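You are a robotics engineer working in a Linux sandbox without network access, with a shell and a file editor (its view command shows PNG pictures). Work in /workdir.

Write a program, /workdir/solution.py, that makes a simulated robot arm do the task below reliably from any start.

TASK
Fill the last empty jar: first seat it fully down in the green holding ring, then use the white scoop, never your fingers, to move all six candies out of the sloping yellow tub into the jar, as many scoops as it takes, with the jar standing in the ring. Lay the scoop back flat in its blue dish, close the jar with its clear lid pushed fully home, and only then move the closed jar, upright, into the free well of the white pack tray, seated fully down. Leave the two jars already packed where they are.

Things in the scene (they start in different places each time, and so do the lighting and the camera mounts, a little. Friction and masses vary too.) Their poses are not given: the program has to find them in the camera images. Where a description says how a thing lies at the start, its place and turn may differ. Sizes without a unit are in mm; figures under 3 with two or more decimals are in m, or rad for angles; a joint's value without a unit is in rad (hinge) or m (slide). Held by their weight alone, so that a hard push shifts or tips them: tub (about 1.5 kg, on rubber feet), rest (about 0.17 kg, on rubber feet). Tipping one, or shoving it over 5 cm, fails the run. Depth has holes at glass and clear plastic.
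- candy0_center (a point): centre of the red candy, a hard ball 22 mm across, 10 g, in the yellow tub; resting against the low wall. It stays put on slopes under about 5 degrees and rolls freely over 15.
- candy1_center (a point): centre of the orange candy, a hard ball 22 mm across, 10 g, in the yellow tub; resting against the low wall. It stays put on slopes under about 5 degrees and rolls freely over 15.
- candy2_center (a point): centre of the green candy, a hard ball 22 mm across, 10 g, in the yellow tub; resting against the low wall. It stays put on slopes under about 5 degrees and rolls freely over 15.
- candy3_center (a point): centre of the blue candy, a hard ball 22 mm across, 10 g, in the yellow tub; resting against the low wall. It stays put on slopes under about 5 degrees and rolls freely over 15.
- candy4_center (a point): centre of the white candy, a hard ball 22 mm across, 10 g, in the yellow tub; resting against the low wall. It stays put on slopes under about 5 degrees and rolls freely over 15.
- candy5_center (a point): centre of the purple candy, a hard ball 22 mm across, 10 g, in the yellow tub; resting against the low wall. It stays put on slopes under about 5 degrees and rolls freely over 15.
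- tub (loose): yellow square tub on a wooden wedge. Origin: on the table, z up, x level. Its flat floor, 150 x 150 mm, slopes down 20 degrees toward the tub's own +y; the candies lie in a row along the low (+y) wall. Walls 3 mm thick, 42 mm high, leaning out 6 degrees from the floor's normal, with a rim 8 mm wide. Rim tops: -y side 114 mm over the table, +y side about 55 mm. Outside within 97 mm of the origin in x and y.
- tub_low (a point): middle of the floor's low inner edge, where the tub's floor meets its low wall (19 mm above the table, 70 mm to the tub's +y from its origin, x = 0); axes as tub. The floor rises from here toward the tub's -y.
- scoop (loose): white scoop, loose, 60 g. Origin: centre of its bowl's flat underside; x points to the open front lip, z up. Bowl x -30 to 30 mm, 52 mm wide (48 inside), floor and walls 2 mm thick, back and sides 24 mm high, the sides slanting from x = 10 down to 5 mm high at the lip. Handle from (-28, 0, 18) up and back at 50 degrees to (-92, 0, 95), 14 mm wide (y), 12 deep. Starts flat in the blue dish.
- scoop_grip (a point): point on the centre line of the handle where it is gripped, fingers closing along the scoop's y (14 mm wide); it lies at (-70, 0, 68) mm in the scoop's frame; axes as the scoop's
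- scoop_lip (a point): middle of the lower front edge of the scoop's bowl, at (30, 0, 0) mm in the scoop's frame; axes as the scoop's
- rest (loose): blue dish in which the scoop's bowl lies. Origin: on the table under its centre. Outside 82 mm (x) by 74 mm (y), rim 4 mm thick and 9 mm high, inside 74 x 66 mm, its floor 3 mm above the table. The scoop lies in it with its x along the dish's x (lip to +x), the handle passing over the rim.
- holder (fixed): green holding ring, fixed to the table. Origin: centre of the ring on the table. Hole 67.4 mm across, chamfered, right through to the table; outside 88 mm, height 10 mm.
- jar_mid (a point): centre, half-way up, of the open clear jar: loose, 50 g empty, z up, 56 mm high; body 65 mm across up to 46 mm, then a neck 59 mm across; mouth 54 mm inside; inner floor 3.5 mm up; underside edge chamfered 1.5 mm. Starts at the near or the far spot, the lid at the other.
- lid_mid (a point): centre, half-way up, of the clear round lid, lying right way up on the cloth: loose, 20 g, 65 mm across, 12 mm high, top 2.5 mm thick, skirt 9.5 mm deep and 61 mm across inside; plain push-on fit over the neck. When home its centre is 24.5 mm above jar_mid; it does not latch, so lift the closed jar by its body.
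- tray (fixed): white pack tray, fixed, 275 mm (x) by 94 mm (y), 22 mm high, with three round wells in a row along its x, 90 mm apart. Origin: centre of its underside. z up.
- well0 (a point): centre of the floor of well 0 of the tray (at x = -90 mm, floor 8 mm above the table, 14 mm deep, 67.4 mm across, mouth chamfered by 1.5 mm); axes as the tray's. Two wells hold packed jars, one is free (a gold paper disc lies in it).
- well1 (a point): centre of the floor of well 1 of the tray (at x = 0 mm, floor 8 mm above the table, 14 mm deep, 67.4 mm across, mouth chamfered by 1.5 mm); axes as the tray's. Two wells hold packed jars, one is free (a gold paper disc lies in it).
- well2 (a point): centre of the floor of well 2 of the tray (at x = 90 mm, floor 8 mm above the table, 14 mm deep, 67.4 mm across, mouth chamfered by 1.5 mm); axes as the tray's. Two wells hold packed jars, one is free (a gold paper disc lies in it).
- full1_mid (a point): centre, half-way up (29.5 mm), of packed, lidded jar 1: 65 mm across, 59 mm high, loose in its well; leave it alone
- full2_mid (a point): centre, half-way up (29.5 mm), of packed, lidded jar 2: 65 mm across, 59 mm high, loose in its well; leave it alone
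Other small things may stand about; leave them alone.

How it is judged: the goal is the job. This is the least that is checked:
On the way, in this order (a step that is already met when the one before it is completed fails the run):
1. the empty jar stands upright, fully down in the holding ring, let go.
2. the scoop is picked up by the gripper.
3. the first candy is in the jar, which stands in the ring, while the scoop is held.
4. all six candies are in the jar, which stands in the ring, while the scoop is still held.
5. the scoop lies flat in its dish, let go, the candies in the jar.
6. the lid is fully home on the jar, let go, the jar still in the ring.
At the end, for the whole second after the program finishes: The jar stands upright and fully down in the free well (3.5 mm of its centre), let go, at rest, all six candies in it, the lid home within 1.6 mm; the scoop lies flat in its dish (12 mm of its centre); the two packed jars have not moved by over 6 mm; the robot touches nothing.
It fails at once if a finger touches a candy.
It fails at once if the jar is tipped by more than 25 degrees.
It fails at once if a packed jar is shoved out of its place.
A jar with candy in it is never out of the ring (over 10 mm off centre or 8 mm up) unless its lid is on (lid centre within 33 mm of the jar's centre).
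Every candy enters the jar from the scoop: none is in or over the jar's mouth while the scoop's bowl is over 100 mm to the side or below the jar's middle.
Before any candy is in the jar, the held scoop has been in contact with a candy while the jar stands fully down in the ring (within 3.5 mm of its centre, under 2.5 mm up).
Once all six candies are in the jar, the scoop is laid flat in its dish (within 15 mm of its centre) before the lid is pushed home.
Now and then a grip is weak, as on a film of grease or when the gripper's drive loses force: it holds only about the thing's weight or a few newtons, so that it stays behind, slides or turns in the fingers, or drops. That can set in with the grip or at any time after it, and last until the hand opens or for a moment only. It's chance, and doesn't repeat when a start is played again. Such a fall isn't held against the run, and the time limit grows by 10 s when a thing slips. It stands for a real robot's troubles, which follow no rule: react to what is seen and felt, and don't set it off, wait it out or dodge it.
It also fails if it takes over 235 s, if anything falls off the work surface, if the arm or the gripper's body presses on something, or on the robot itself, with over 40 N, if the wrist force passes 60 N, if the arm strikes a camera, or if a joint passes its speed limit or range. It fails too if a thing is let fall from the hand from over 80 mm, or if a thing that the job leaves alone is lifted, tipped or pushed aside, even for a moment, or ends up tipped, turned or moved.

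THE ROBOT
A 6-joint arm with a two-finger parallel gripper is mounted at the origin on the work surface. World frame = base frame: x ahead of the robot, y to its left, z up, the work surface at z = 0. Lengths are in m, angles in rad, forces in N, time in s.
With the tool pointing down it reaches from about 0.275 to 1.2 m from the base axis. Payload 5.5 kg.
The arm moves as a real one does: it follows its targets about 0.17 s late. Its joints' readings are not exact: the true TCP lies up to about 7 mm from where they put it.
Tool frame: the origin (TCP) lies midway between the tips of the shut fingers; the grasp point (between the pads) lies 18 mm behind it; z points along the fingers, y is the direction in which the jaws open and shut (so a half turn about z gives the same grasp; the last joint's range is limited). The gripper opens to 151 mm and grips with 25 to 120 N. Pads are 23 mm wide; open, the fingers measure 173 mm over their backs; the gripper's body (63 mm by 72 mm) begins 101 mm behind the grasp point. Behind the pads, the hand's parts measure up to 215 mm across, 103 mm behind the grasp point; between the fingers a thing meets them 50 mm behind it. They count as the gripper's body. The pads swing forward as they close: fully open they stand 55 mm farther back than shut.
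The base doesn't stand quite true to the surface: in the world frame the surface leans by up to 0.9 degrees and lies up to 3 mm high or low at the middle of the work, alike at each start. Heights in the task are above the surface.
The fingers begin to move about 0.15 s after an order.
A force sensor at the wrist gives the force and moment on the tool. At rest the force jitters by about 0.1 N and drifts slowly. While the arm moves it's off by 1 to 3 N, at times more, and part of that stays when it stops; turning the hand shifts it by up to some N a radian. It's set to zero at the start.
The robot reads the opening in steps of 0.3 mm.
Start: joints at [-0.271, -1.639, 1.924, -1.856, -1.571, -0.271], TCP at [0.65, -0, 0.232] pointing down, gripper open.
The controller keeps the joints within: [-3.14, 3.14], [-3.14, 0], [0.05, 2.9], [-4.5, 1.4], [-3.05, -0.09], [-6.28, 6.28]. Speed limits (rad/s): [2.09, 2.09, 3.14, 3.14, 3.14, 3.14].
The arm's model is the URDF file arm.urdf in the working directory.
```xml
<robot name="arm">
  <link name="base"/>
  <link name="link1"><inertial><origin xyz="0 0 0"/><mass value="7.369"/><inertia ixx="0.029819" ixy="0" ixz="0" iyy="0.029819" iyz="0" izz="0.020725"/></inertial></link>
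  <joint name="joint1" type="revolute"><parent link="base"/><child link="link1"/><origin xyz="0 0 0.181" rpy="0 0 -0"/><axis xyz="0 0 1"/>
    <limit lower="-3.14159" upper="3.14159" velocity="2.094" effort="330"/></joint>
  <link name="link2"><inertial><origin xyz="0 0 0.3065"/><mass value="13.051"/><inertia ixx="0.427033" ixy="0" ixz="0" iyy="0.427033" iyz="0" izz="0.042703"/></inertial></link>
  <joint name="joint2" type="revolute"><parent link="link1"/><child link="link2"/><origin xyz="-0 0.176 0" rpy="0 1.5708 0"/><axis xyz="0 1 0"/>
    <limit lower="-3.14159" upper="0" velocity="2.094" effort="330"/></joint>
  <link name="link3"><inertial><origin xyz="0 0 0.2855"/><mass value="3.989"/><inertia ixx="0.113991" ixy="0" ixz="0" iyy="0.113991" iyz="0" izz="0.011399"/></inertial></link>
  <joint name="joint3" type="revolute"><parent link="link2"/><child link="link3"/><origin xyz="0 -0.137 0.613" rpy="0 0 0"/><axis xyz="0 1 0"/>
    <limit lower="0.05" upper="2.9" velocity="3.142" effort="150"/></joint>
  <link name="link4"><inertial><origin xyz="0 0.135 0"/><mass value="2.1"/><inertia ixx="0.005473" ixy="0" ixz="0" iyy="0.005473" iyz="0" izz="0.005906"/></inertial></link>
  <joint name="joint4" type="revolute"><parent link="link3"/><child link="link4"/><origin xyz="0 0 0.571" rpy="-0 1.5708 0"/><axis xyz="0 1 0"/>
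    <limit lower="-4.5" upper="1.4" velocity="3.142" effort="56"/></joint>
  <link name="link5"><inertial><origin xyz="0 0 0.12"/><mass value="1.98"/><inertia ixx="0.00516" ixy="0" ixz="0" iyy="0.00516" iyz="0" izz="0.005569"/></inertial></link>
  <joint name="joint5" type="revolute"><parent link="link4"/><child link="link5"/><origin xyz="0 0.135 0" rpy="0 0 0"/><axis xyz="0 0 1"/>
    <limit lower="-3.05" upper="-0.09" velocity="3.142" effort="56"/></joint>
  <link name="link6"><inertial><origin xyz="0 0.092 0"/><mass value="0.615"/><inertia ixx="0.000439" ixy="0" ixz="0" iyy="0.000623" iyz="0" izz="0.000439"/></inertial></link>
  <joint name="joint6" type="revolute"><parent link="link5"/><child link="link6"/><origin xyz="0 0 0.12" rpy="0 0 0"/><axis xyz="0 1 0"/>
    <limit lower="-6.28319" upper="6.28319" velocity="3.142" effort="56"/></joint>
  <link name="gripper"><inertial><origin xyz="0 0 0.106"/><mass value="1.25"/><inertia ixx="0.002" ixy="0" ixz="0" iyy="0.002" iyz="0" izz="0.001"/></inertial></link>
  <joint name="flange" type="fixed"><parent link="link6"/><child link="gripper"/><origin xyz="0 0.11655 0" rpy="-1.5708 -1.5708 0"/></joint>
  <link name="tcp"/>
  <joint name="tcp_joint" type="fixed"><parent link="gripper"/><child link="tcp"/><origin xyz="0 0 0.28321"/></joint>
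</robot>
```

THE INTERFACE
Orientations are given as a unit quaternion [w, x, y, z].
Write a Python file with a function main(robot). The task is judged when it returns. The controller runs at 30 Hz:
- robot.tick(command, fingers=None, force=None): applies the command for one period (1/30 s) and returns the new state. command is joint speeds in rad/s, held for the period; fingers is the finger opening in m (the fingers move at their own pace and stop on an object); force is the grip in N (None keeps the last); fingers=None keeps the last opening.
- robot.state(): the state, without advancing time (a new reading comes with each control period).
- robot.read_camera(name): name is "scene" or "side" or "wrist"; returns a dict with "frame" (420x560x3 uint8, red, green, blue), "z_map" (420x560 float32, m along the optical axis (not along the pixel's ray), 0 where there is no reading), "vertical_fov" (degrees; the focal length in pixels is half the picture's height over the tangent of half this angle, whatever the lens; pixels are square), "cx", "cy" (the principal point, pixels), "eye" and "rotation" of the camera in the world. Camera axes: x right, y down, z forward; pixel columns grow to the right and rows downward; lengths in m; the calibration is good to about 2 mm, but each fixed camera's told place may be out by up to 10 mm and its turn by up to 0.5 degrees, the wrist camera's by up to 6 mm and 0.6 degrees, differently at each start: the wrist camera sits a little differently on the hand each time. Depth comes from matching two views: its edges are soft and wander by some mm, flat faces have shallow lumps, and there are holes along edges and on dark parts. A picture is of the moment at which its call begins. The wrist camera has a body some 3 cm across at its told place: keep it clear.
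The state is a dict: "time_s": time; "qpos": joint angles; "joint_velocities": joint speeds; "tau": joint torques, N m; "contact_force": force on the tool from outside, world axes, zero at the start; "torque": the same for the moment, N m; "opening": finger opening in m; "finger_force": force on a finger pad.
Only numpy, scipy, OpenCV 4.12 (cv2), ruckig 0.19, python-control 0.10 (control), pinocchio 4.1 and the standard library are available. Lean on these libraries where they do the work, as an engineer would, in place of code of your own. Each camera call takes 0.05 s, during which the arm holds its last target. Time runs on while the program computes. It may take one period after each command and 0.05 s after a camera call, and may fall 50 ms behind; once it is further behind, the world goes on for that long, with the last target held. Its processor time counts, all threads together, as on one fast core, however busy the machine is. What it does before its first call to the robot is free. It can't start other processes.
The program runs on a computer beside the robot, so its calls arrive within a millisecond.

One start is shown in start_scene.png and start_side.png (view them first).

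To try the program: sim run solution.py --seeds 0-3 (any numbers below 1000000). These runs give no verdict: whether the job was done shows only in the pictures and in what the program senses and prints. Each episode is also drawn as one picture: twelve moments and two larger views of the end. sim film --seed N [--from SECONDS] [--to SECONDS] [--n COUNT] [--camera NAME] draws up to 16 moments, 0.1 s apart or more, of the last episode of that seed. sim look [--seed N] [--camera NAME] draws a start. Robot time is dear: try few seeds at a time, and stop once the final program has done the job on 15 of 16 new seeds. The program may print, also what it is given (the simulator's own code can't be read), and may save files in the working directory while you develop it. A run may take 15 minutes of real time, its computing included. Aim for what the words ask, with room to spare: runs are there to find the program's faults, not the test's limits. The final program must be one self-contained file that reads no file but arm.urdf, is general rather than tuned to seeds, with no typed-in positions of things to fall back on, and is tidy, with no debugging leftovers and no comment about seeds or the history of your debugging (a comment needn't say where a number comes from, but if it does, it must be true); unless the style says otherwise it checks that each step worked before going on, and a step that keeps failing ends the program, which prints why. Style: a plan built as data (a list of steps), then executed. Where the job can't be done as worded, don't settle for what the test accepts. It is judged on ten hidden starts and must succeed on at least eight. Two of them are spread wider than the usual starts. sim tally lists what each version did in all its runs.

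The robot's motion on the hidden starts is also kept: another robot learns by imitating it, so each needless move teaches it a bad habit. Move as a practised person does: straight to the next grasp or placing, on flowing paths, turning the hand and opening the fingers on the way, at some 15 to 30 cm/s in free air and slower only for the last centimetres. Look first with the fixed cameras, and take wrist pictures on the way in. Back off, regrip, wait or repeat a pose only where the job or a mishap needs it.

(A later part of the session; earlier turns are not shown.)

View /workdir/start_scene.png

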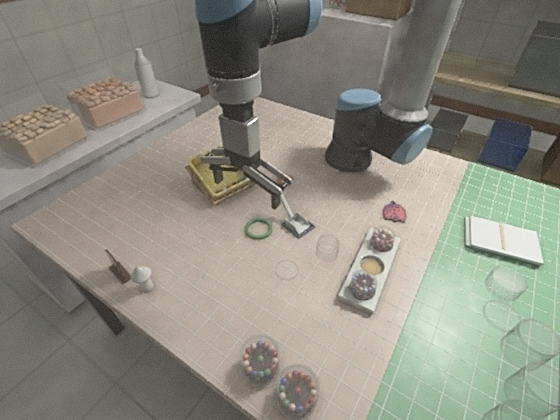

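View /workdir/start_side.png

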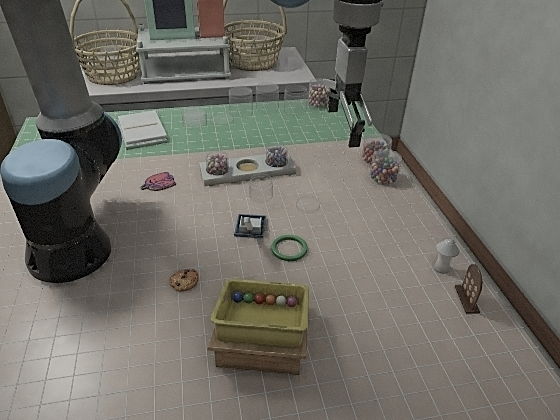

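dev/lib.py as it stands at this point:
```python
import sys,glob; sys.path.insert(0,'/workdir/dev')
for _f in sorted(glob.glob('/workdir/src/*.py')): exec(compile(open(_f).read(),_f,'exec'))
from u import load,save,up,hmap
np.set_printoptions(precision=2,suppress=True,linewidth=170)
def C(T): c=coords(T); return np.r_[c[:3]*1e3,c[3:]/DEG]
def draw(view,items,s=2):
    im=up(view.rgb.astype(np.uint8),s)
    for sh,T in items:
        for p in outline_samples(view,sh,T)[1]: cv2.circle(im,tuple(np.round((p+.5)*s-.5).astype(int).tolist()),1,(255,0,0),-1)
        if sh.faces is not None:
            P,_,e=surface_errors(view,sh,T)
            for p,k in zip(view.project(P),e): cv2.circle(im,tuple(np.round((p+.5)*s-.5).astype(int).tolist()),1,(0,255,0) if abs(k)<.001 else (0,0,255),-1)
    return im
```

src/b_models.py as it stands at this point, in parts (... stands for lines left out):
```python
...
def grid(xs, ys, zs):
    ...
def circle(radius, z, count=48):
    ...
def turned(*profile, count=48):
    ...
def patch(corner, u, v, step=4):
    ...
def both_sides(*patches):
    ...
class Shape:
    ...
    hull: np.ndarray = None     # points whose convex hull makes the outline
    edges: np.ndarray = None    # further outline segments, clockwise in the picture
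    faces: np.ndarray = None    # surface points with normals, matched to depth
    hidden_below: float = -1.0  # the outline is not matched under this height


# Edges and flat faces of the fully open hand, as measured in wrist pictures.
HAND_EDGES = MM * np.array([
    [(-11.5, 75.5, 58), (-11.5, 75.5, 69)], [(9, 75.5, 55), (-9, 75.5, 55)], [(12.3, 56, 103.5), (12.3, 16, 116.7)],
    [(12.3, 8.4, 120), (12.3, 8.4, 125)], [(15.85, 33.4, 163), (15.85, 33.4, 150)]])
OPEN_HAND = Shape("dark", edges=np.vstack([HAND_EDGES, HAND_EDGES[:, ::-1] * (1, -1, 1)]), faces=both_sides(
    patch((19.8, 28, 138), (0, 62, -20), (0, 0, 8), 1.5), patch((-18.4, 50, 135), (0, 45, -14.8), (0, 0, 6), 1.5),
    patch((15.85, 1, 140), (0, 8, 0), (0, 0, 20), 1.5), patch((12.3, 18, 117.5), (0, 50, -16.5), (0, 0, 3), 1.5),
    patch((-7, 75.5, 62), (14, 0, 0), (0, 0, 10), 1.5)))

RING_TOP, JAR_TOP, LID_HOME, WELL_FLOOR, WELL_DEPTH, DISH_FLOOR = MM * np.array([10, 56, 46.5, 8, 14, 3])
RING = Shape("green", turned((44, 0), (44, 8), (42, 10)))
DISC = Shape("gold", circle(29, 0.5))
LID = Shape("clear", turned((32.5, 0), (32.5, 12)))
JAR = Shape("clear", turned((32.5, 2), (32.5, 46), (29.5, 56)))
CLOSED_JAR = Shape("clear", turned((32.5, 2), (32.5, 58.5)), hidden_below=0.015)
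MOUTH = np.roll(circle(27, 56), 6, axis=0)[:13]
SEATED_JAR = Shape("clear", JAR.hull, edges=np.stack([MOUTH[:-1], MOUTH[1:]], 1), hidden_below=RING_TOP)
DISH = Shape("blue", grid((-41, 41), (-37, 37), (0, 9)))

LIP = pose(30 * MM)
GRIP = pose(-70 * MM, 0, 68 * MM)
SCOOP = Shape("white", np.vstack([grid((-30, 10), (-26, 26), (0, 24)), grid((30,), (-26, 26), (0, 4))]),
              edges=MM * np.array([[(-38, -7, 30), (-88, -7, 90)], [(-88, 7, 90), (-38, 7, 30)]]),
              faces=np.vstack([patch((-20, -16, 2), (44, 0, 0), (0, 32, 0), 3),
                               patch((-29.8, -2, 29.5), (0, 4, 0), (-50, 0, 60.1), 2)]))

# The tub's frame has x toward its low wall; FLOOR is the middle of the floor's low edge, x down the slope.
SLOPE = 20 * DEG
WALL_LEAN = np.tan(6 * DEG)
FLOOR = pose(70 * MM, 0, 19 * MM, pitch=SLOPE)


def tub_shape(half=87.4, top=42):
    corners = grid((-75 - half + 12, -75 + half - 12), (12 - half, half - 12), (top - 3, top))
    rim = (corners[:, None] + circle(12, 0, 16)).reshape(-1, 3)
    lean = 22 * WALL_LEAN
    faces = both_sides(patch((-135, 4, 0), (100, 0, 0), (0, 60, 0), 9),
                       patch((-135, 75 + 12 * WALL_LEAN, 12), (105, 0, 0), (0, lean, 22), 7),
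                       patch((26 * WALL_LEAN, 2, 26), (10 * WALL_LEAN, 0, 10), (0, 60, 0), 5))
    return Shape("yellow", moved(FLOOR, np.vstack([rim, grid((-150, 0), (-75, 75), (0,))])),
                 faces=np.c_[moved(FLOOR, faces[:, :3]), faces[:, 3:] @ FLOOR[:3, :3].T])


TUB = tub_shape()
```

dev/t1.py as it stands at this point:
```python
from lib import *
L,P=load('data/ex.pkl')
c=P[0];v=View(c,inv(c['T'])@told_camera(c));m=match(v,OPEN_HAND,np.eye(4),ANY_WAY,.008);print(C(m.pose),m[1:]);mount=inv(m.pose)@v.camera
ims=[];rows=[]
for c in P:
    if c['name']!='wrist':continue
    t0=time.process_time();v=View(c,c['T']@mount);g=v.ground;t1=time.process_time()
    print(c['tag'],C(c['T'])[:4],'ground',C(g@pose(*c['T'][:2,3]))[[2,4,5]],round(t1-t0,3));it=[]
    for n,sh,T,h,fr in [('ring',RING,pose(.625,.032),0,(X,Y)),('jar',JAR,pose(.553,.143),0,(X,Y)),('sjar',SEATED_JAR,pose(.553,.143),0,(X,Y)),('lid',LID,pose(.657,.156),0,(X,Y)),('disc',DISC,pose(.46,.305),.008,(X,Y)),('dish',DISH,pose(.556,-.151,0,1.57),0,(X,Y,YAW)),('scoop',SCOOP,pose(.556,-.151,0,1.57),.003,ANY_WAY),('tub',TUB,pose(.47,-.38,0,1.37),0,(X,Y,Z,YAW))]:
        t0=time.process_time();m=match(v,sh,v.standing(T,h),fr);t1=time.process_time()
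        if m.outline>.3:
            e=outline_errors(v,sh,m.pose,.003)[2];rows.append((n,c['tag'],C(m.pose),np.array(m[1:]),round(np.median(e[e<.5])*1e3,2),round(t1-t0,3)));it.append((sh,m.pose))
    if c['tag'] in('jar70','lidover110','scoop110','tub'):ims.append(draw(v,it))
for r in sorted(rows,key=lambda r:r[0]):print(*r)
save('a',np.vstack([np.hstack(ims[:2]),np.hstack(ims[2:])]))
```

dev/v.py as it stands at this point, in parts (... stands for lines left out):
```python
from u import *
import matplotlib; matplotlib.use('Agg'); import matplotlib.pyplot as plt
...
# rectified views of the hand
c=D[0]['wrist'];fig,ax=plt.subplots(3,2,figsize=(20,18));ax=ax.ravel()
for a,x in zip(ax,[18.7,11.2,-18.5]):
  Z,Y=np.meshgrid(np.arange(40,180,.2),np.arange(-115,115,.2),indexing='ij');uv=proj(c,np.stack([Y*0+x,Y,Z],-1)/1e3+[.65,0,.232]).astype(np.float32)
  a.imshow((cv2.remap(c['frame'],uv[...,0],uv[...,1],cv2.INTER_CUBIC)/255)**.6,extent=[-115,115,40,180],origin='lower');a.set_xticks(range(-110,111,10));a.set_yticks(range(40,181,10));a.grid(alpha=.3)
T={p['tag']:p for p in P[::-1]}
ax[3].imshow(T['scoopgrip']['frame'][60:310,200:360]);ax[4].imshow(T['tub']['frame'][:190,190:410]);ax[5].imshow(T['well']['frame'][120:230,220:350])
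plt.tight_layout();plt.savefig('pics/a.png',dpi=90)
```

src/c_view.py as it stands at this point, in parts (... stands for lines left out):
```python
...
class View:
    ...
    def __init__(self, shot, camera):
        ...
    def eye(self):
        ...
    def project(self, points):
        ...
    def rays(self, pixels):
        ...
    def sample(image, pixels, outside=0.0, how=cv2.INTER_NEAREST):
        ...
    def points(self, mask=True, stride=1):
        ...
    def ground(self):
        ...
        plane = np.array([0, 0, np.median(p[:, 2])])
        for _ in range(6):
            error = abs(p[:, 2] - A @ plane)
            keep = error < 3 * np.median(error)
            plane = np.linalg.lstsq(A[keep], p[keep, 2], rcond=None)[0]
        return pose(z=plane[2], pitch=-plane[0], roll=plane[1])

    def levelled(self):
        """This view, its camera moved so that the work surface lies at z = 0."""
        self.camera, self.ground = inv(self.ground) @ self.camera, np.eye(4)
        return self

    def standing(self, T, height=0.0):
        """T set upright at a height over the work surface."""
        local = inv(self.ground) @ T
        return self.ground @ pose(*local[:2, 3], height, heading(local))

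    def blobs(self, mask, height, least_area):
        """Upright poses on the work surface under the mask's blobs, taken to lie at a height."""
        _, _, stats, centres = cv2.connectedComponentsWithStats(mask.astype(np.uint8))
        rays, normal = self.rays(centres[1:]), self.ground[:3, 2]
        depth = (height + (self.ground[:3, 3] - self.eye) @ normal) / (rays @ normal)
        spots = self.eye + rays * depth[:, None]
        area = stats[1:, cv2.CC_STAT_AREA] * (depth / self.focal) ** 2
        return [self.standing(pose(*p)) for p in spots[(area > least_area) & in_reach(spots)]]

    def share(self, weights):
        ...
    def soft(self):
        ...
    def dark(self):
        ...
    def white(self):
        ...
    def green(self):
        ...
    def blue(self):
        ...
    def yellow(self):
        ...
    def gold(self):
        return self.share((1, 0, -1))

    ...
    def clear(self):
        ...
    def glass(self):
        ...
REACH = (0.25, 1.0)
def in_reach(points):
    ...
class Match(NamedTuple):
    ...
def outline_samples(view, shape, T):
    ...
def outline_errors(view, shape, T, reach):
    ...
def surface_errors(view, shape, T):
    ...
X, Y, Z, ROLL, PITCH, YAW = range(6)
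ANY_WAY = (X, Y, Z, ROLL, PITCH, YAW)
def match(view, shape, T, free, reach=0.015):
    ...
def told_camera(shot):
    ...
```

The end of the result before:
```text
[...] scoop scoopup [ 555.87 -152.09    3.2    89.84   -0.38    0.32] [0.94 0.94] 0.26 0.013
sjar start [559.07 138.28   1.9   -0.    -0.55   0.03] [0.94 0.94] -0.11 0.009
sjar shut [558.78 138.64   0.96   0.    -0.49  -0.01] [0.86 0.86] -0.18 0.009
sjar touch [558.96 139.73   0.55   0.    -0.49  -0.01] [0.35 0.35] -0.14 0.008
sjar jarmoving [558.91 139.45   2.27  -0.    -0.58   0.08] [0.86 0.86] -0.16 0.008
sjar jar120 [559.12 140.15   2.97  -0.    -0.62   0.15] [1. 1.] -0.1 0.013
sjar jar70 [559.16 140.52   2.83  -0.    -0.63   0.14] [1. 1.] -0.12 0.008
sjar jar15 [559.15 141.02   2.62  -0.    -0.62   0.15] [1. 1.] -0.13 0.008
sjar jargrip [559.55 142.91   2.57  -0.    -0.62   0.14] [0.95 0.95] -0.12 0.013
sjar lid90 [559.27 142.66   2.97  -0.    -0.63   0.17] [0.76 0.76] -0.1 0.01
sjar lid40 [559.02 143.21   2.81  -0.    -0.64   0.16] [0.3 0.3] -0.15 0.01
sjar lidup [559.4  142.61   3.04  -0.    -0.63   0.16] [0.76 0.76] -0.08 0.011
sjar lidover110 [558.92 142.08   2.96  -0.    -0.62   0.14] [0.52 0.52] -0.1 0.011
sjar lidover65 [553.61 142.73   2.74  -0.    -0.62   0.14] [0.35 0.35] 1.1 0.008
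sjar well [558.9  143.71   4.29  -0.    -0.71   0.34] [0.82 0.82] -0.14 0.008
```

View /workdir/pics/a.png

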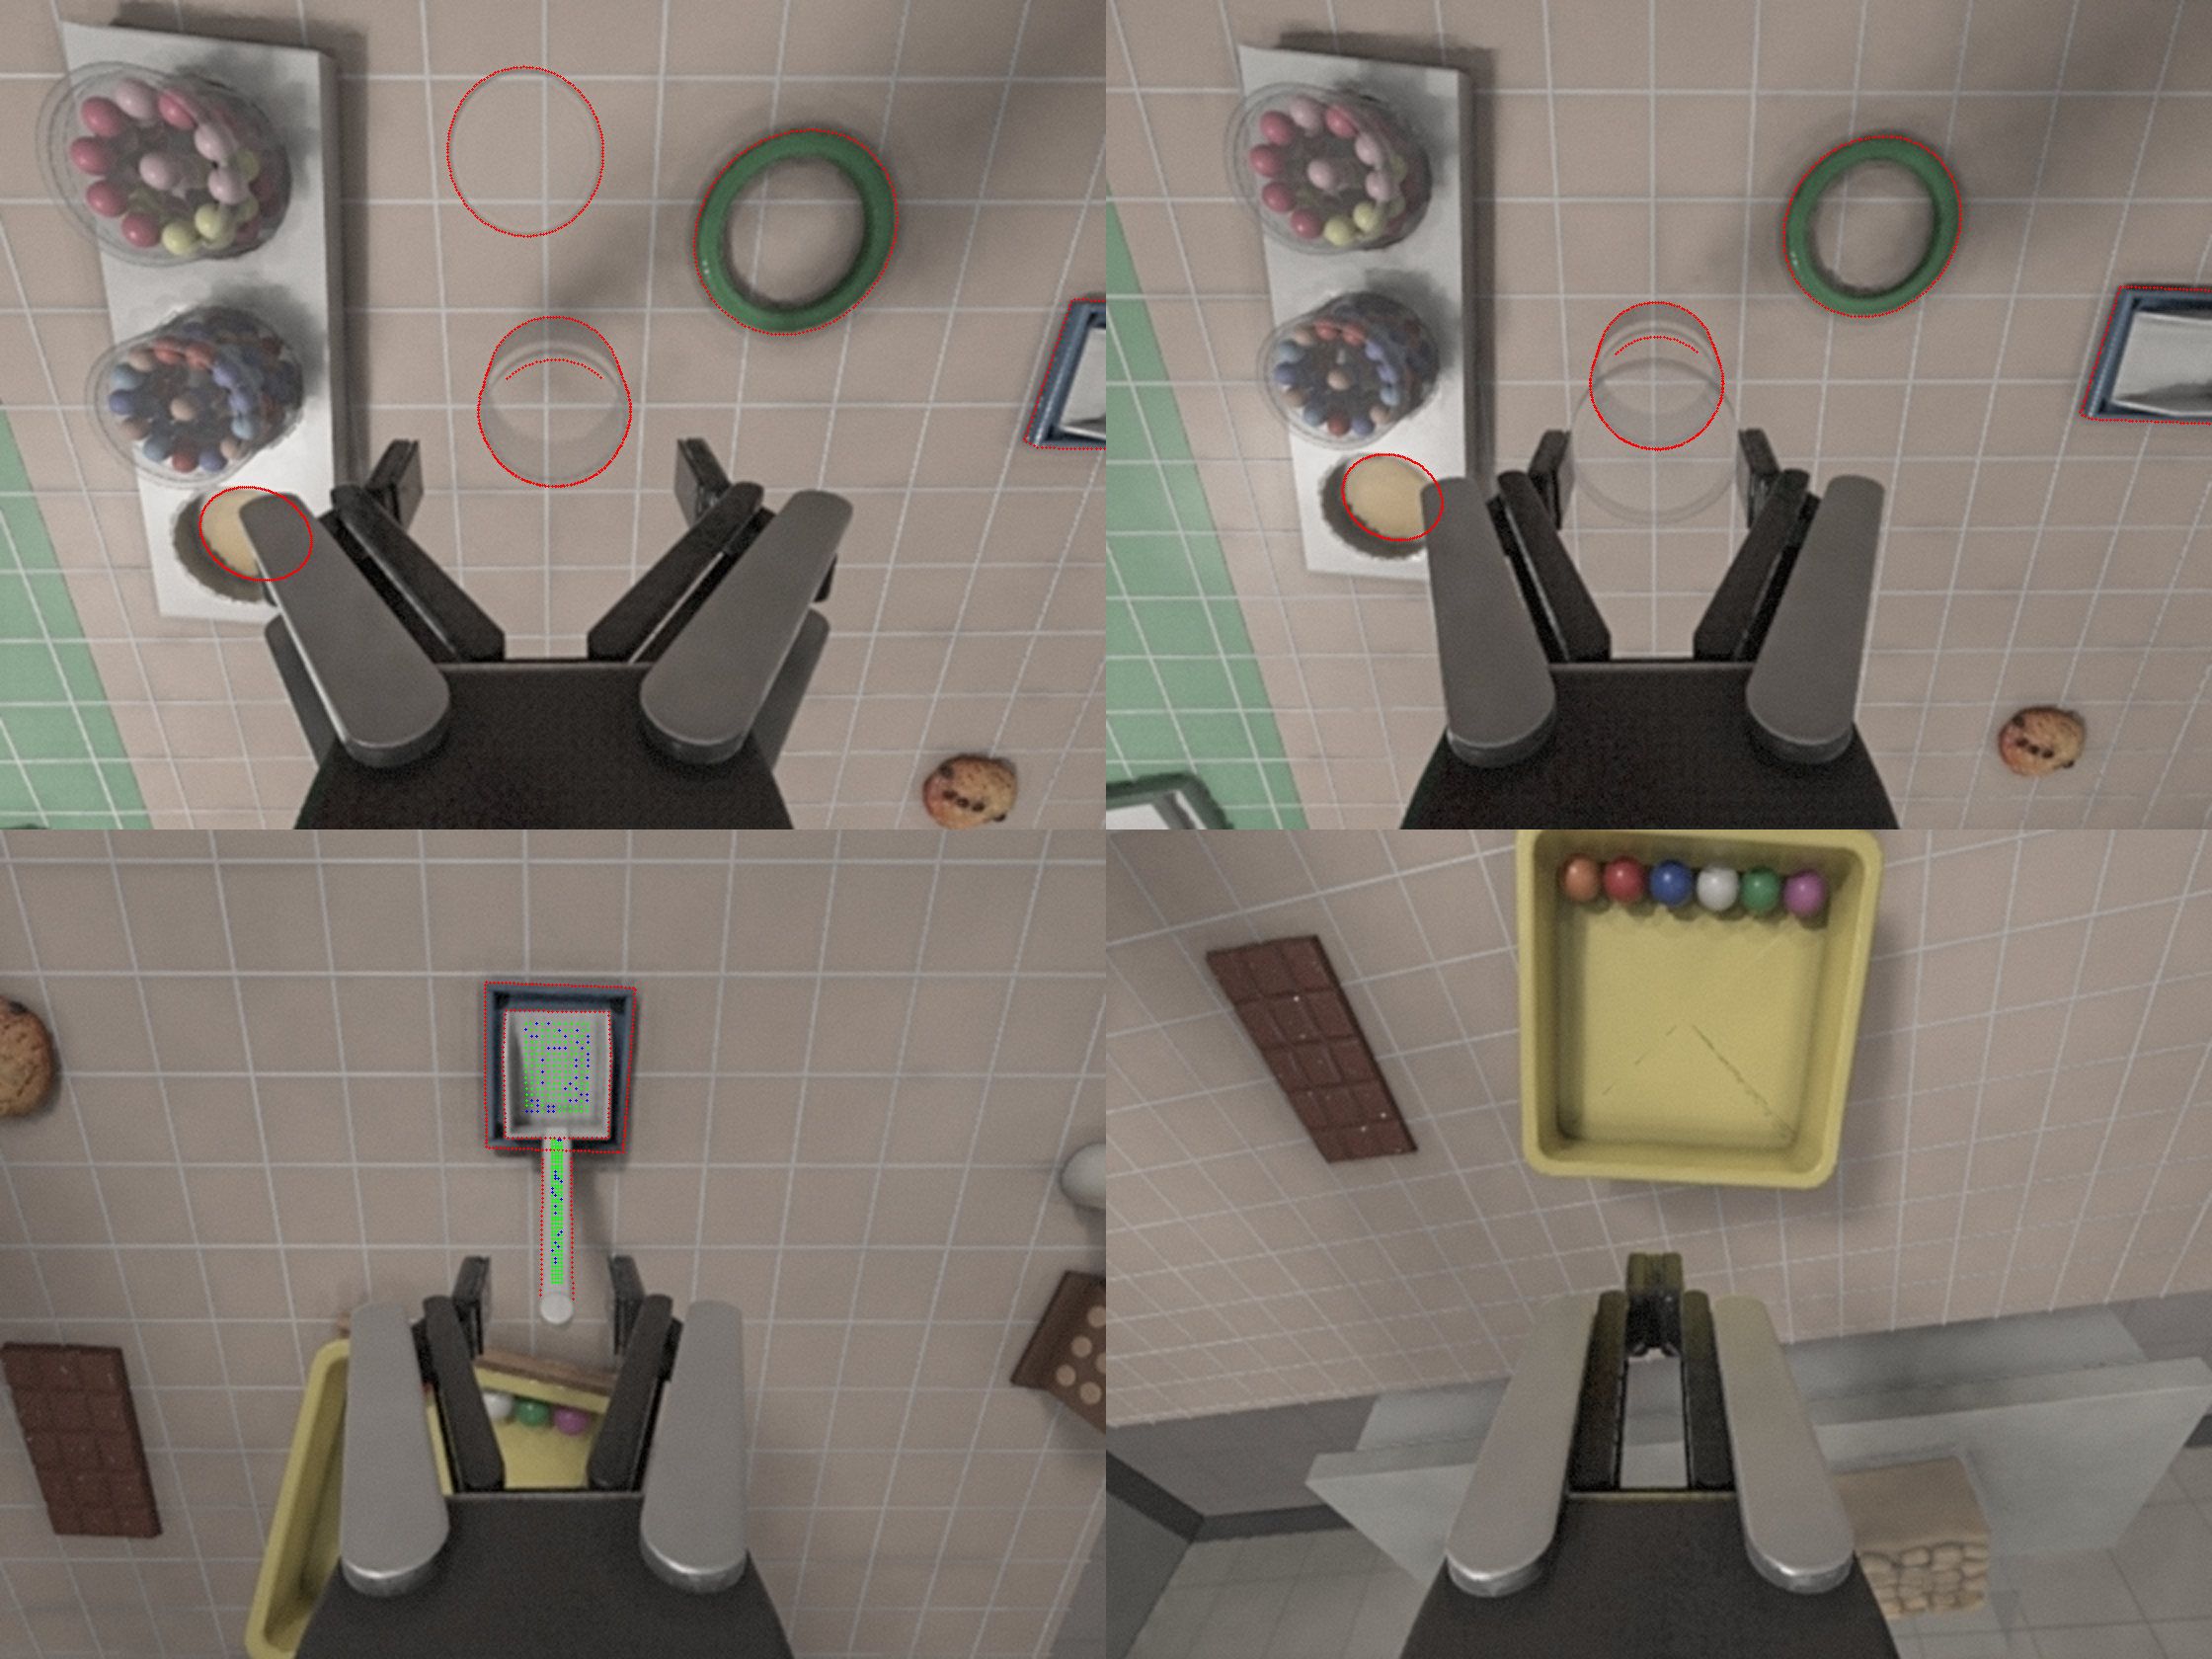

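```bash
cd /workdir; python3 - <<'E'
s=open('src/b_models.py').read()
a=s.index('HAND_EDGES =');b=s.index('RING_TOP')
s=s[:a]+'''HAND_EDGES = MM * np.array([
    [(-10.2, 75.5, 60), (-10.2, 75.5, 71)], [(10, 75.5, 56.7), (-8, 75.5, 56.7)],
    [(13.6, 56, 105.2), (13.6, 16, 118.4)], [(13.6, 8.4, 122), (13.6, 8.4, 127)],
    [(17.15, 33.4, 165), (17.15, 33.4, 152)]])
OPEN_HAND = Shape("dark", edges=np.vstack([HAND_EDGES, HAND_EDGES[:, ::-1] * (1, -1, 1)]), faces=both_sides(
    patch((21.1, 28, 140), (0, 62, -20), (0, 0, 8), 1.5), patch((-17.1, 50, 137), (0, 45, -14.8), (0, 0, 6), 1.5),
    patch((17.15, 1, 142), (0, 8, 0), (0, 0, 20), 1.5), patch((13.6, 18, 119), (0, 50, -16.5), (0, 0, 3), 1.5),
    patch((-6, 75.5, 64), (14, 0, 0), (0, 0, 10), 1.5)))

'''+s[b:]
s=s.replace("turned((44, 0), (44, 8), (42, 10))","turned((43.5, 0), (43.5, 6), (40.5, 10))").replace("turned((32.5, 0), (32.5, 12))","turned((32, 0), (32, 12))").replace("turned((32.5, 2), (32.5, 46), (29.5, 56))","turned((32.3, 2), (32.3, 46), (29.3, 56))").replace("turned((32.5, 2), (32.5, 58.5))","turned((32.3, 2), (32.3, 46), (32, 58.5))")
open('src/b_models.py','w').write(s)
E
cat > dev/t2.py <<'E'
from lib import *
import matplotlib; matplotlib.use('Agg'); import matplotlib.pyplot as plt
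L,P=load('data/ex.pkl')
c=P[0];v=View(c,inv(c['T'])@told_camera(c));m=match(v,OPEN_HAND,np.eye(4),ANY_WAY,.008);print(C(m.pose),m[1:]);mount=inv(m.pose)@v.camera
V={c['tag']:View(c,c['T']@mount) for c in P if c['name']=='wrist'}
fig,ax=plt.subplots(3,4,figsize=(22,16));ax=ax.ravel()
v=V['well'];s=np.s_[125:225,230:335]
ax[0].imshow(v.gold[s]);ax[1].imshow((v.soft[...,0]-v.soft[...,2])[s]);ax[2].imshow(v.rgb[s]/255)
v=V['jarmoving'];s=np.s_[220:300,40:130];ax[3].imshow(v.gold[s])
v=V['tub'];p=v.points(v.yellow>.25);print(p.mean(0));m=match(v,TUB,v.standing(pose(*p.mean(0)[:2],0,1.33)),(X,Y,Z,YAW),.03);print(C(m.pose),m[1:])
ax[4].imshow(draw(v,[(TUB,m.pose)],4)[:800,700:1700]);plt.colorbar(ax[5].imshow(v.yellow))
q=moved(inv(m.pose@FLOOR),v.points())*1e3;k=(abs(q[:,1])<100)&(q[:,0]>-180)&(q[:,0]<30)&(q[:,2]>-5);q=q[k]
a=abs(q[:,1])<60;ax[6].plot(q[a,0],q[a,2],',');a=(q[:,0]<-30)&(q[:,0]>-130);ax[7].plot(q[a,1],q[a,2],',');ax[6].grid();ax[7].grid()
ax[8].scatter(q[:,1],q[:,0],c=q[:,2],s=4,cmap='nipy_spectral')
d=load('data/s4.pkl');w=View(d['scene'],told_camera(d['scene']))
for a,n in zip(ax[9:],['green','blue','gold']):plt.colorbar(a.imshow(getattr(w,n)[140:330,160:480],cmap='nipy_spectral'))
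plt.tight_layout();plt.savefig('pics/a.png',dpi=90)
E
python3 dev/t2.py 2>&1
```

View /workdir/pics/a.png

```text
[-2.28 -0.95  2.71  0.2  -0.05  0.63] (np.float64(0.9875), np.float64(0.8852459016393442))
[ 0.5  -0.4   0.06]
[ 496.67 -393.9     0.84   75.08    0.09   -0.56] (np.float64(0.73125), np.float64(0.9652351738241309))
```

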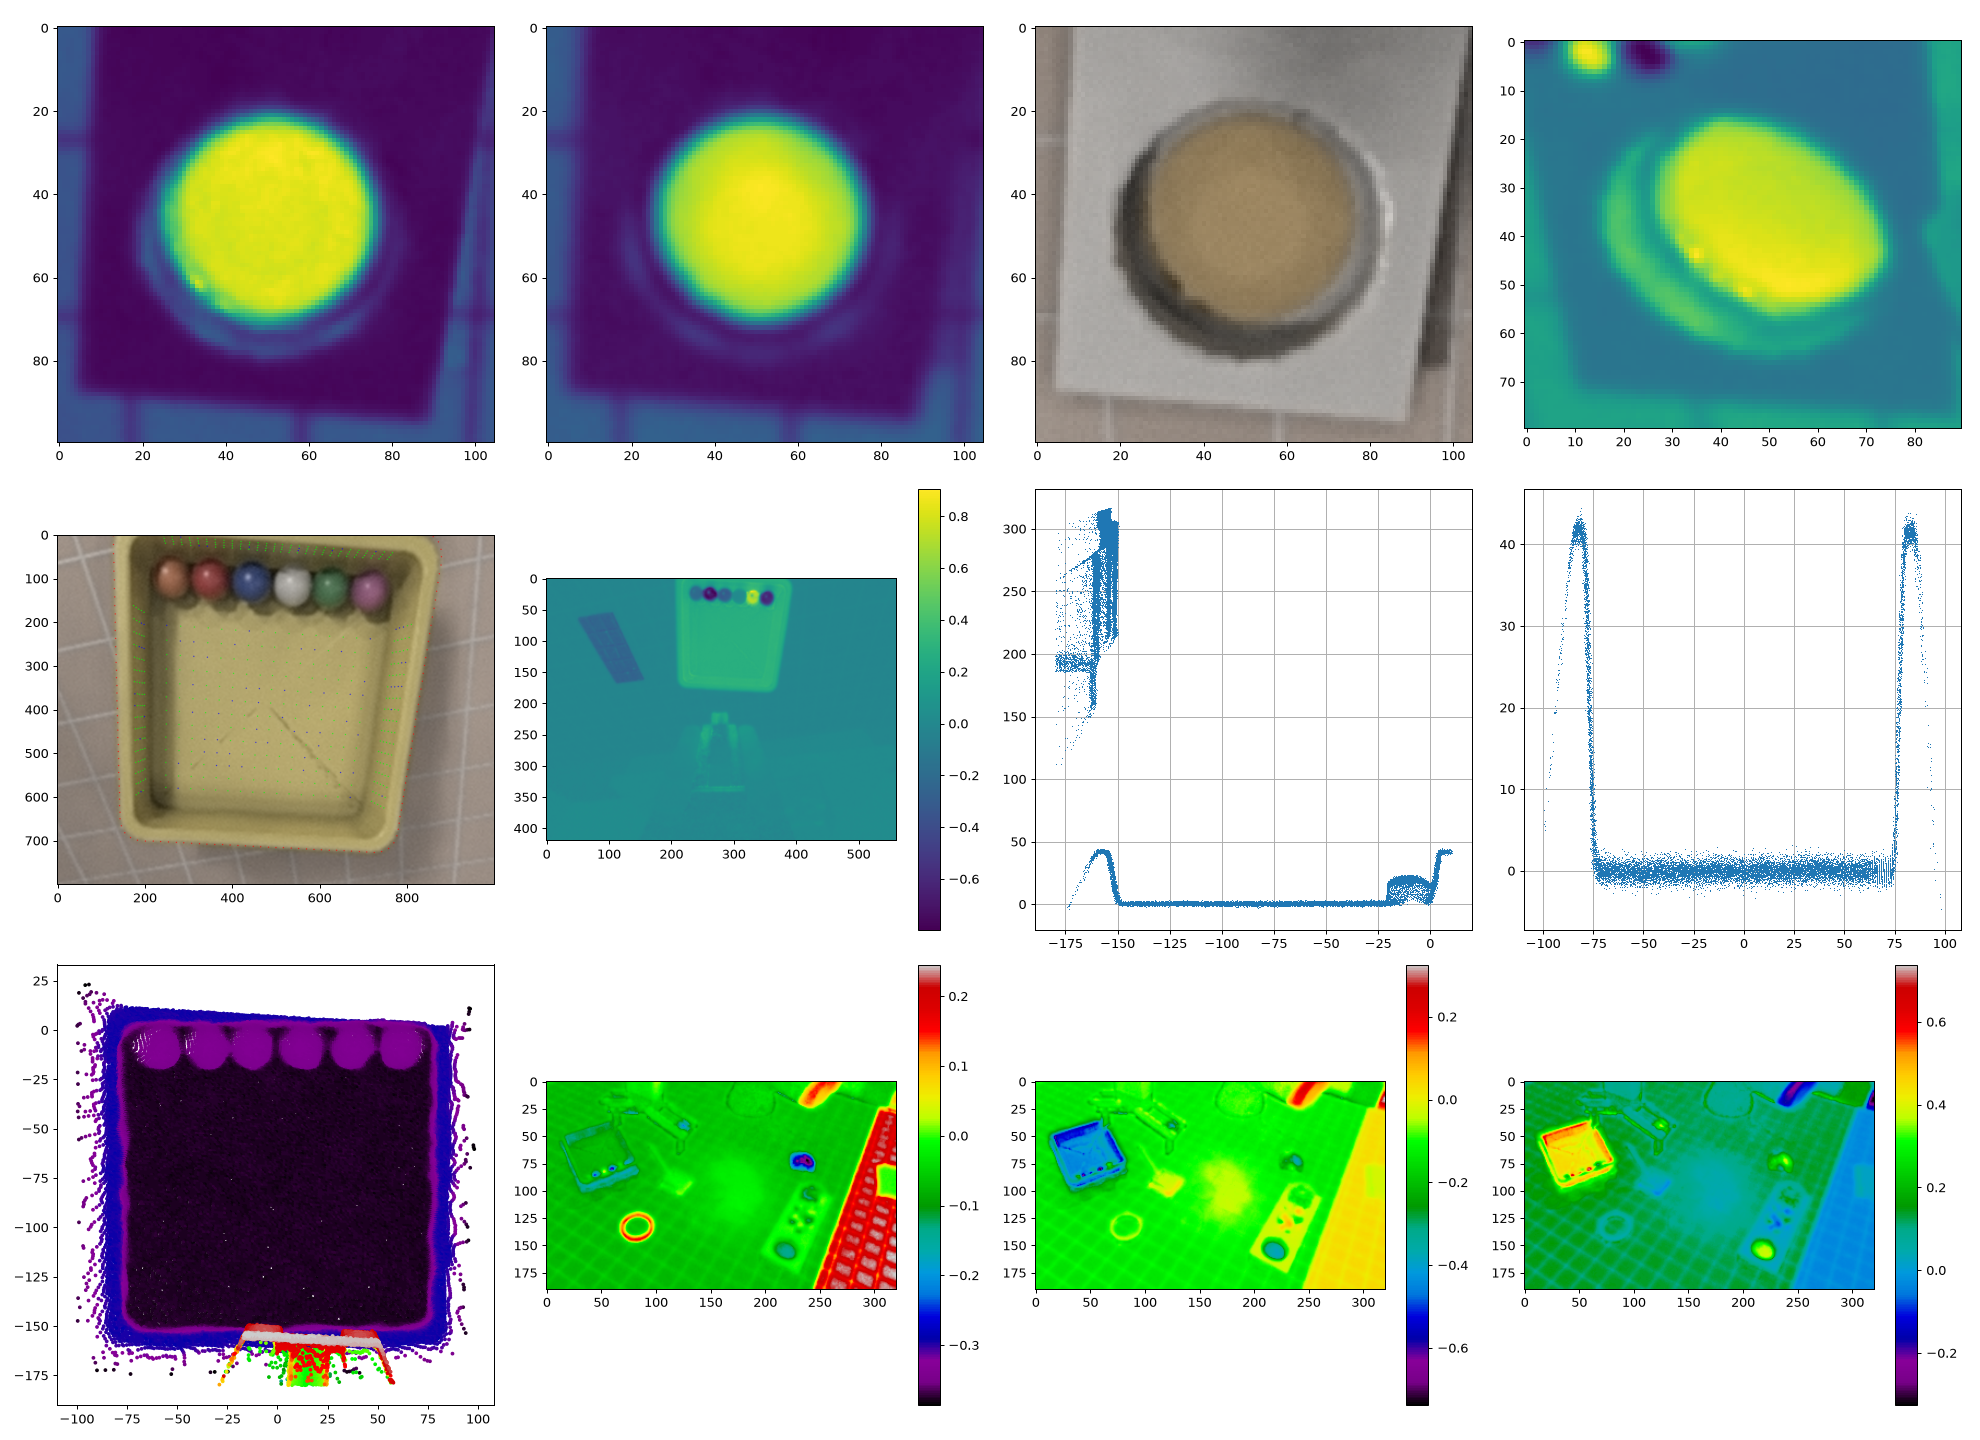

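```bash
cd /workdir; python3 - <<'E'
s=open('src/b_models.py').read()
s=s.replace("circle(29, 0.5)","circle(27.8, 0.5)")
s=s.replace("def tub_shape(half=87.4, top=42):\n    corners = grid((-75 - half + 12, -75 + half - 12), (12 - half, half - 12), (top - 3, top))","def tub_shape():\n    corners = grid((-150.4, 0.4), (-75.4, 75.4), (39, 42))")
s=s.rstrip()+'''

# Rough point models for keeping clear.
HANDLE = np.linspace((-28, 0, 18), (-92, 0, 95), 12) * MM
JAR_BULK = turned((32.5, 0), (32.5, 15), (32.5, 30), (32.5, 45), (32.5, 58), (16, 58), (16, 0), count=16)
BULK = {
    "jar": JAR_BULK,
    "lid": turned((32.5, 0), (32.5, 12), (16, 6), count=16),
    "ring": turned((42, 10), count=24),
    "dish": grid(np.linspace(-41, 41, 7), np.linspace(-37, 37, 7), (9,)),
    "scoop": np.vstack([grid((-30, -10, 10), (-26, -9, 9, 26), (0, 24)), grid((30,), (-26, -9, 9, 26), (0,)),
                        HANDLE + (0, 6 * MM, 0), HANDLE - (0, 6 * MM, 0)]),
    "tub": moved(FLOOR, grid(np.linspace(-162, 12, 18), np.linspace(-87, 87, 18), (0, 14, 28, 42))),
    "tray": grid(np.linspace(-137, 137, 24), np.linspace(-47, 47, 9), (22,)),
    "packed1": JAR_BULK,
    "packed2": JAR_BULK,
}


def pad_rise(opening):
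    """How far the finger tips stand behind the TCP: they swing on 80 mm links."""
    return 0.08 - np.sqrt(0.08 ** 2 - (opening / 2 + 0.7 * MM) ** 2)


def hand_bulk(opening):
    """Points on the fingers, their links and the lower body of the hand."""
    y, z = opening / 2 / MM, pad_rise(opening) / MM
    profile = [(11, y, z), (11, y + 11, z), (12, y + 14, z + 40), (21, y + 33, z + 62), (32, 40, 150)]
    side = np.vstack([np.linspace(a, b, 5) for a, b in zip(profile, profile[1:])]) * MM
    return np.vstack([side * (i, j, 1) for i in (-1, 0, 1) for j in (-1, 1)])


'''
open('src/b_models.py','w').write(s)
s=open('src/c_view.py').read()
s=s.replace("        return self.share((1, 0, -1))\n",'''        """Red over blue, left out behind clear things."""
        excess = (self.soft[..., 0] - self.soft[..., 2]) / self.soft[::8, ::8].mean()
        return np.where(self.glass > 0, np.float32(np.nan), excess)
''')
s=s.replace("def blobs(self, mask, height, least_area):","def blobs(self, mask, height, sizes):").replace("""taken to lie at a height.""","""taken to lie at a height.

        Only blobs within reach count, whose area is that of a square with a side within sizes.
        """).replace("""        area = stats[1:, cv2.CC_STAT_AREA] * (depth / self.focal) ** 2
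        return [self.standing(pose(*p)) for p in spots[(area > least_area) & in_reach(spots)]]""","""        size = np.sqrt(stats[1:, cv2.CC_STAT_AREA]) * depth / self.focal
        return [self.standing(pose(*p)) for p in spots[(size > sizes[0]) & (size < sizes[1]) & in_reach(spots)]]""")
s=s.replace('''    def levelled(self):
        """This view, its camera moved so that the work surface lies at z = 0."""
        self.camera, self.ground = inv(self.ground) @ self.camera, np.eye(4)
        return self
''','''    def shift(self, correction):
        """Move the camera, and with it all that it shows."""
        self.camera, self.ground = correction @ self.camera, correction @ self.ground
        return self
''')
open('src/c_view.py','w').write(s)
E
cat > src/d_find.py <<'E'
def agree(views, shape, guess, free, height=0.0, reach=0.02):
    """Match a standing thing in several views: their weighted mean pose, and the summed shares."""
    fits = [match(view, shape, view.standing(guess, height), free, reach) for view in views]
    weights = [fit.outline ** 4 / np.linalg.norm(view.eye - guess[:3, 3]) ** 3 + 1e-9
               for view, fit in zip(views, fits)]
    mean = np.average([coords(fit.pose, heading(guess)) for fit in fits], axis=0, weights=weights)
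    return Match(pose(*mean), sum(fit.outline ** 2 for fit in fits), sum(fit.surface ** 2 for fit in fits))


def distinct(poses, spacing=0.025):
    kept = []
    for T in poses:
        if all(apart(T, other) > spacing for other in kept):
            kept.append(T)
    return kept


def best_of(fits, what, least=0.4):
    best = max(fits, key=lambda fit: fit.outline + fit.surface, default=None)
    if best is None or best.outline < least:
        raise StepFailed(f"the {what} is not to be seen")
    return best.pose


def find_ring(views):
    spots = distinct(T for view in views for T in view.blobs(view.green > 0.06, RING_TOP, (0.025, 0.075)))
    return best_of((agree(views, RING, T, (X, Y)) for T in spots), "ring")


def find_tub(views):
    guesses = []
    for view in views:
        mask = cv2.morphologyEx(np.uint8(view.yellow > 0.2) & (view.blue < -0.25), cv2.MORPH_OPEN, np.ones((3, 3)))
        points = view.points(mask > 0, 2)
        for T in view.blobs(mask, 0.07, (0.09, 0.25)):
            near = points[np.linalg.norm(points[:, :2] - T[:2, 3], axis=1) < 0.14]
            rise = np.linalg.lstsq(near[:, :2] - near[:, :2].mean(0), near[:, 2], rcond=None)[0]
            guess = view.standing(pose(*near.mean(0), np.arctan2(-rise[1], -rise[0])))
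            guesses.append(match(view, TUB, guess, (X, Y, YAW), 0.04).pose)
    return best_of((agree(views, TUB, T, (X, Y, YAW)) for T in guesses), "tub")


def find_dish(views):
    fits = []
    for view in views:
        mask = cv2.morphologyEx(np.uint8(view.blue > 0.03), cv2.MORPH_CLOSE, np.ones((9, 9))) * (view.glass == 0)
        for T in view.blobs(mask, 0.005, (0.025, 0.11)):
            fits.append(max((match(view, DISH, T @ pose(yaw=yaw), (X, Y, YAW), 0.02) for yaw in (0, 45 * DEG)),
                            key=lambda fit: fit.outline))
    spots = distinct(fit.pose for fit in sorted(fits, key=lambda fit: -fit.outline))[:3]
    return best_of((agree(views, DISH, T, (X, Y, YAW)) for T in spots), "dish")


def handle_support(views, scoop):
    """How well depth bears out a scoop's handle: readings on it count for it, readings beyond it against."""
    support = 0.0
    for view in views:
        points = moved(scoop, HANDLE[4:])
        nearest = cv2.erode(np.where(view.depth > 0, view.depth, np.float32(9)), np.ones((9, 9)))
        beyond = view.sample(nearest, view.project(points)) - (points - view.eye) @ view.camera[:3, 2]
        support += np.mean(abs(beyond) < 0.025) - np.mean(beyond > 0.04)
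    return support


def find_tray(views):
    """The free well, the tray and its two packed jars, by name."""
    options = []
    spots = distinct(T for view in views for T in view.blobs(
        cv2.erode(np.uint8(view.blue < -0.27) & (view.glass == 0), np.ones((3, 3))), WELL_FLOOR, (0.012, 0.06)))
    for spot in spots:
        disc = agree(views, DISC, spot, (X, Y), WELL_FLOOR)
        yaws = np.arange(-180, 180, 2) * DEG
        along = np.c_[np.cos(yaws), np.sin(yaws), 0 * yaws]
        for steps in np.array([(0.09, 0.18), (-0.09, 0.09)]):
            jars = disc.pose[:3, 3] + along[:, None, None] * steps[:, None, None] + turned((28, 25), (28, 52), count=8)
            holes = np.mean([view.sample(view.glass, view.project(jars)) for view in views], axis=(0, 3))
            i = np.argmax(holes.prod(1))
            options.append((holes[i].min() * disc.outline, facing(disc.pose, yaws[i]), steps))
    score, well, steps = max(options, key=lambda option: option[0], default=(0, None, None))
    if score < 0.12:
        raise StepFailed("the free well is not to be seen")
    return {"well": well, "tray": well @ pose(steps.sum() / 3, 0, -WELL_FLOOR),
            "packed1": well @ pose(steps[0]), "packed2": well @ pose(steps[1])}


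def find_clear(views, shape, what, near, taken):
    """The clear thing of this shape that stands closest to a pose, away from the taken places."""
    spots = distinct(T for view in views for T in view.blobs(view.glass, shape.hull[:, 2].max() / 2, (0.03, 0.1)))
    for spot in sorted(spots + [near], key=lambda T: apart(T, near))[:8]:
        if all(apart(spot, T) > 0.04 for T in taken):
            fit = agree(views, shape, spot, (X, Y))
            if fit.outline > 0.85 and all(apart(fit.pose, T) > 0.04 for T in taken):
                return fit.pose
    raise StepFailed(f"the {what} is not to be seen")


def find_candies(view, floor, xs, ys):
    """The (x, y) of the candies that lie on the plane z = 0 of a frame, within the given ranges."""
    window = np.zeros(view.depth.shape, np.uint8)
    box = view.project(moved(floor, np.array(list(product(xs, ys, (0.011, 0.022))))))
    cv2.fillConvexPoly(window, cv2.convexHull(box.round().astype(np.int32)), 1)
    p = moved(inv(floor), view.points(window > 0))
    caps = p[np.all((p > (xs[0], ys[0], 0.017)) & (p < (xs[1], ys[1], 0.027)), axis=1), :2]
    least = 70e-6 * (view.focal / np.linalg.norm(floor[:3, 3] - view.eye)) ** 2
    centres = []
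    while len(caps) > least:
        crowd = KDTree(caps).query_ball_point(caps, 0.008, return_length=True)
        if crowd.max() < least:
            break
        centre = caps[crowd.argmax()]
        for _ in range(3):
            centre = caps[np.linalg.norm(caps - centre, axis=1) < 0.011].mean(0)
        centres.append(centre)
        caps = caps[np.linalg.norm(caps - centre, axis=1) > 0.013]
    return np.reshape(centres, (-1, 2))


E
cat > dev/t3.py <<'E'
from lib import *
H=pose(.65,0,.232);ims=[]
for fn in sys.argv[1:]:
    d=load(fn)
    if isinstance(d,tuple): d={p['name']:p for p in d[1][:3]}
    t0=time.process_time()
    w=View(d['wrist'],inv(H)@told_camera(d['wrist']));m=match(w,OPEN_HAND,np.eye(4),ANY_WAY,.008);w.camera=H@inv(m.pose)@w.camera
    V=[View(d[n],told_camera(d[n])) for n in('scene','side')];V=[v.shift(w.ground@inv(v.ground)) for v in V]+[w]
    A={};tt=[time.process_time()-t0]
    try:
        for k,f in [('ring',find_ring),('tub',find_tub),('dish',find_dish)]:A[k]=f(V);tt.append(time.process_time()-t0)
        hs=[handle_support(V,A['dish']@pose(z=.003,yaw=k*np.pi/2)) for k in range(4)];A['dish']=A['dish']@pose(yaw=np.argmax(hs)*np.pi/2)
        A.update(find_tray(V));tt.append(time.process_time()-t0);mid=(A['ring']+A['tray'])/2;mid=pose(*mid[:3,3])
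        A['jar']=find_clear(V,JAR,'jar',mid,[A['packed1'],A['packed2']]);A['lid']=find_clear(V,LID,'lid',mid,[A['packed1'],A['packed2'],A['jar']]);tt.append(time.process_time()-t0)
    except StepFailed as e:print('FAIL',e)
    print(fn,np.array(tt),np.array(hs),np.array(m[1:]))
    S=dict(ring=RING,tub=TUB,dish=DISH,well=DISC,jar=JAR,lid=LID,packed1=CLOSED_JAR,packed2=CLOSED_JAR)
    for k in A:
        if k in S and k[:4]!='pack':
            M=[match(v,S[k],A[k],(X,Y,YAW) if k in('tub','dish') else (X,Y),.02) for v in V]
            print('  %5s'%k,C(A[k])[:4].round(),*[f'{m.outline:.2f} {(C(m.pose)-C(A[k]))[[0,1,3]].round()}' for m in M])
    ims.append(np.hstack([draw(v,[(S[k],A[k]) for k in A if k in S],1) for v in V]))
save('a',np.vstack(ims[:6]))
E
python3 dev/t3.py data/s?.pkl 2>&1
```

```text
data/s0.pkl [1.14 2.13 2.7  3.36 3.75 3.87] [-2.62  2.38 -3.   -3.  ] [0.98 0.9 ]
   ring [628.  30.   4.  -0.] 1.00 [-5.  3.  0.] 0.97 [-6.  3.  0.] 1.00 [ 1. -0.  0.]
    tub [ 493. -390.    3.   75.] 0.77 [ 1.  1. -2.] 0.72 [-2. -0.  1.] 0.33 [ 5. -1. -1.]
   dish [ 557. -148.    3.   89.] 0.57 [-4.  3. -3.] 0.77 [-0.  2.  1.] 0.71 [ 3. -2. -0.]
   well [476. 300.  11.  -4.] 0.69 [-3.  1.  0.] 0.68 [-7.  1.  0.] 0.87 [ 0. -0.  0.]
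    jar [559. 139.   4.  -0.] 1.00 [-5.  3.  0.] 1.00 [-8.  2.  0.] 1.00 [ 1. -1.  0.]
    lid [662. 150.   5.  -0.] 1.00 [-5.  3.  0.] 1.00 [-8.  3.  0.] 1.00 [ 1. -1.  0.]
data/s1.pkl [0.78 0.87 1.02 1.18 1.39 1.49] [-2.25  2.38 -2.62 -3.  ] [0.99 0.89]
   ring [ 662. -133.    3.   -0.] 1.00 [2. 4. 0.] 0.89 [-3.  0.  0.] 1.00 [-0. -0.  0.]
    tub [ 491. -222.    0.   99.] 0.54 [3. 3. 3.] 0.53 [-5. -4. -3.] 0.29 [-2.  1. -3.]
   dish [498. -16.   1.  91.] 0.59 [5. 1. 3.] 0.69 [ 3. -3.  0.] 0.66 [ 2. -3. -0.]
   well [383. 399.   8.   6.] 0.64 [2. 1. 0.] 0.79 [-3. -1.  0.] 0.00 [0. 0. 0.]
    jar [550. 161.   2.  -0.] 1.00 [1. 2. 0.] 1.00 [-5. -3.  0.] 0.96 [ 0. -0.  0.]
    lid [400. 209.  -0.  -0.] 1.00 [1. 1. 0.] 1.00 [-3. -3.  0.] 0.37 [1. 3. 0.]
data/s2.pkl [0.06 0.18 0.33 0.5  0.72 0.9 ] [ 1.   -2.88 -2.75 -1.12] [0.99 0.9 ]
   ring [699. -84.   2.   0.] 1.00 [-8. 10.  0.] 0.93 [11. 14.  0.] 1.00 [ 0. -2.  0.]
    tub [ 486. -312.    1.   77.] 0.79 [-5.  5.  1.] 0.79 [ 4.  1. -1.] 0.43 [ -3. -11.   1.]
   dish [438. -40.   0.  85.] 0.70 [-5. 11. -0.] 0.47 [ 7. 17. -0.] 0.71 [ 1. -1.  0.]
   well [ 535.  250.    9. -172.] 0.72 [-6.  9.  0.] 0.61 [11. 18.  0.] 1.00 [ 0. -1.  0.]
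    jar [677. 161.   2.   0.] 1.00 [-8.  8.  0.] 1.00 [10. 15.  0.] 1.00 [ 1. -2.  0.]
    lid [543.  63.   1.   0.] 0.99 [-8.  8.  0.] 1.00 [10. 14.  0.] 0.99 [ 0. -2.  0.]
data/s3.pkl [0.84 1.07 1.33 1.6  1.87 2.16] [ 2.5  -2.88 -3.   -3.  ] [0.96 0.92]
   ring [ 575. -111.    2.   -0.] 1.00 [1. 5. 0.] 0.44 [ 4. -0.  0.] 1.00 [-0. -1.  0.]
    tub [ 597. -274.    2.  108.] 0.93 [ 2.  5. -1.] 0.18 [ 5.  4. -1.] 0.61 [-1. -3.  1.]
   dish [575.  23.   2.  79.] 0.60 [-1.  4.  2.] 0.82 [ 6.  7. -0.] 0.66 [-1. -1. -0.]
   well [428. 334.  10.  -2.] 0.63 [-0. -0.  0.] 0.56 [1. 3. 0.] 0.14 [-4. -1.  0.]
    jar [404. 223.   1.  -0.] 0.99 [-2. -1.  0.] 1.00 [4. 3. 0.] 0.22 [-1. -5.  0.]
    lid [609. 132.   3.  -0.] 1.00 [-1.  3.  0.] 1.00 [5. 7. 0.] 1.00 [-0. -1.  0.]
data/s4.pkl [0.61 0.7  0.95 1.19 1.42 1.52] [-1.88  2.   -2.88 -3.  ] [0.97 0.92]
   ring [690. -21.   4.  -0.] 1.00 [-9.  3.  0.] 1.00 [-6.  2.  0.] 1.00 [ 1. -0.  0.]
    tub [ 565. -248.    1.   62.] 0.85 [-3.  4. -1.] 0.68 [-5. -2.  1.] 0.68 [ 2. -1.  0.]
   dish [499. -14.   1.  86.] 0.28 [-7. -1.  1.] 0.83 [-1. -1.  0.] 0.59 [ 2. -3. -0.]
   well [553. 331.  11. 178.] 1.00 [-8.  1.  0.] 0.65 [-5.  3.  0.] 0.94 [ 3. -1.  0.]
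    jar [586. 119.   3.  -0.] 1.00 [-1.  2.  0.] 1.00 [ 0. -1.  0.] 1.00 [ 9. -1.  0.]
    lid [473.  94.   1.  -0.] 1.00 [-8.  2.  0.] 1.00 [-7. -0.  0.] 1.00 [ 2. -0.  0.]
data/s5.pkl [0.35 0.5  0.71 0.94 1.25 1.42] [ 0.5  -1.88 -1.   -1.  ] [0.97 0.89]
   ring [ 661. -110.    4.   -0.] 1.00 [5. 2. 0.] 0.75 [-6.  5.  0.] 1.00 [-0. -0.  0.]
    tub [ 624. -285.    3.   88.] 0.51 [8. 1. 2.] 0.61 [-6. -0.  1.] 0.68 [ 0.  0. -0.]
   dish [ 409. -129.    1.   78.] 0.48 [8. 0. 2.] 0.79 [-2.  1.  0.] 0.38 [ 3. -2. -1.]
   well [396. 396.  10.   8.] 0.62 [ 5. -3.  0.] 0.71 [-8.  5.  0.] 0.00 [0. 0. 0.]
    jar [626. 171.   4.  -0.] 1.00 [3. 0. 0.] 1.00 [-9.  3.  0.] 1.00 [ 0. -0.  0.]
    lid [536.  45.   3.  -0.] 1.00 [4. 0. 0.] 1.00 [-8.  2.  0.] 1.00 [ 0. -0.  0.]
```

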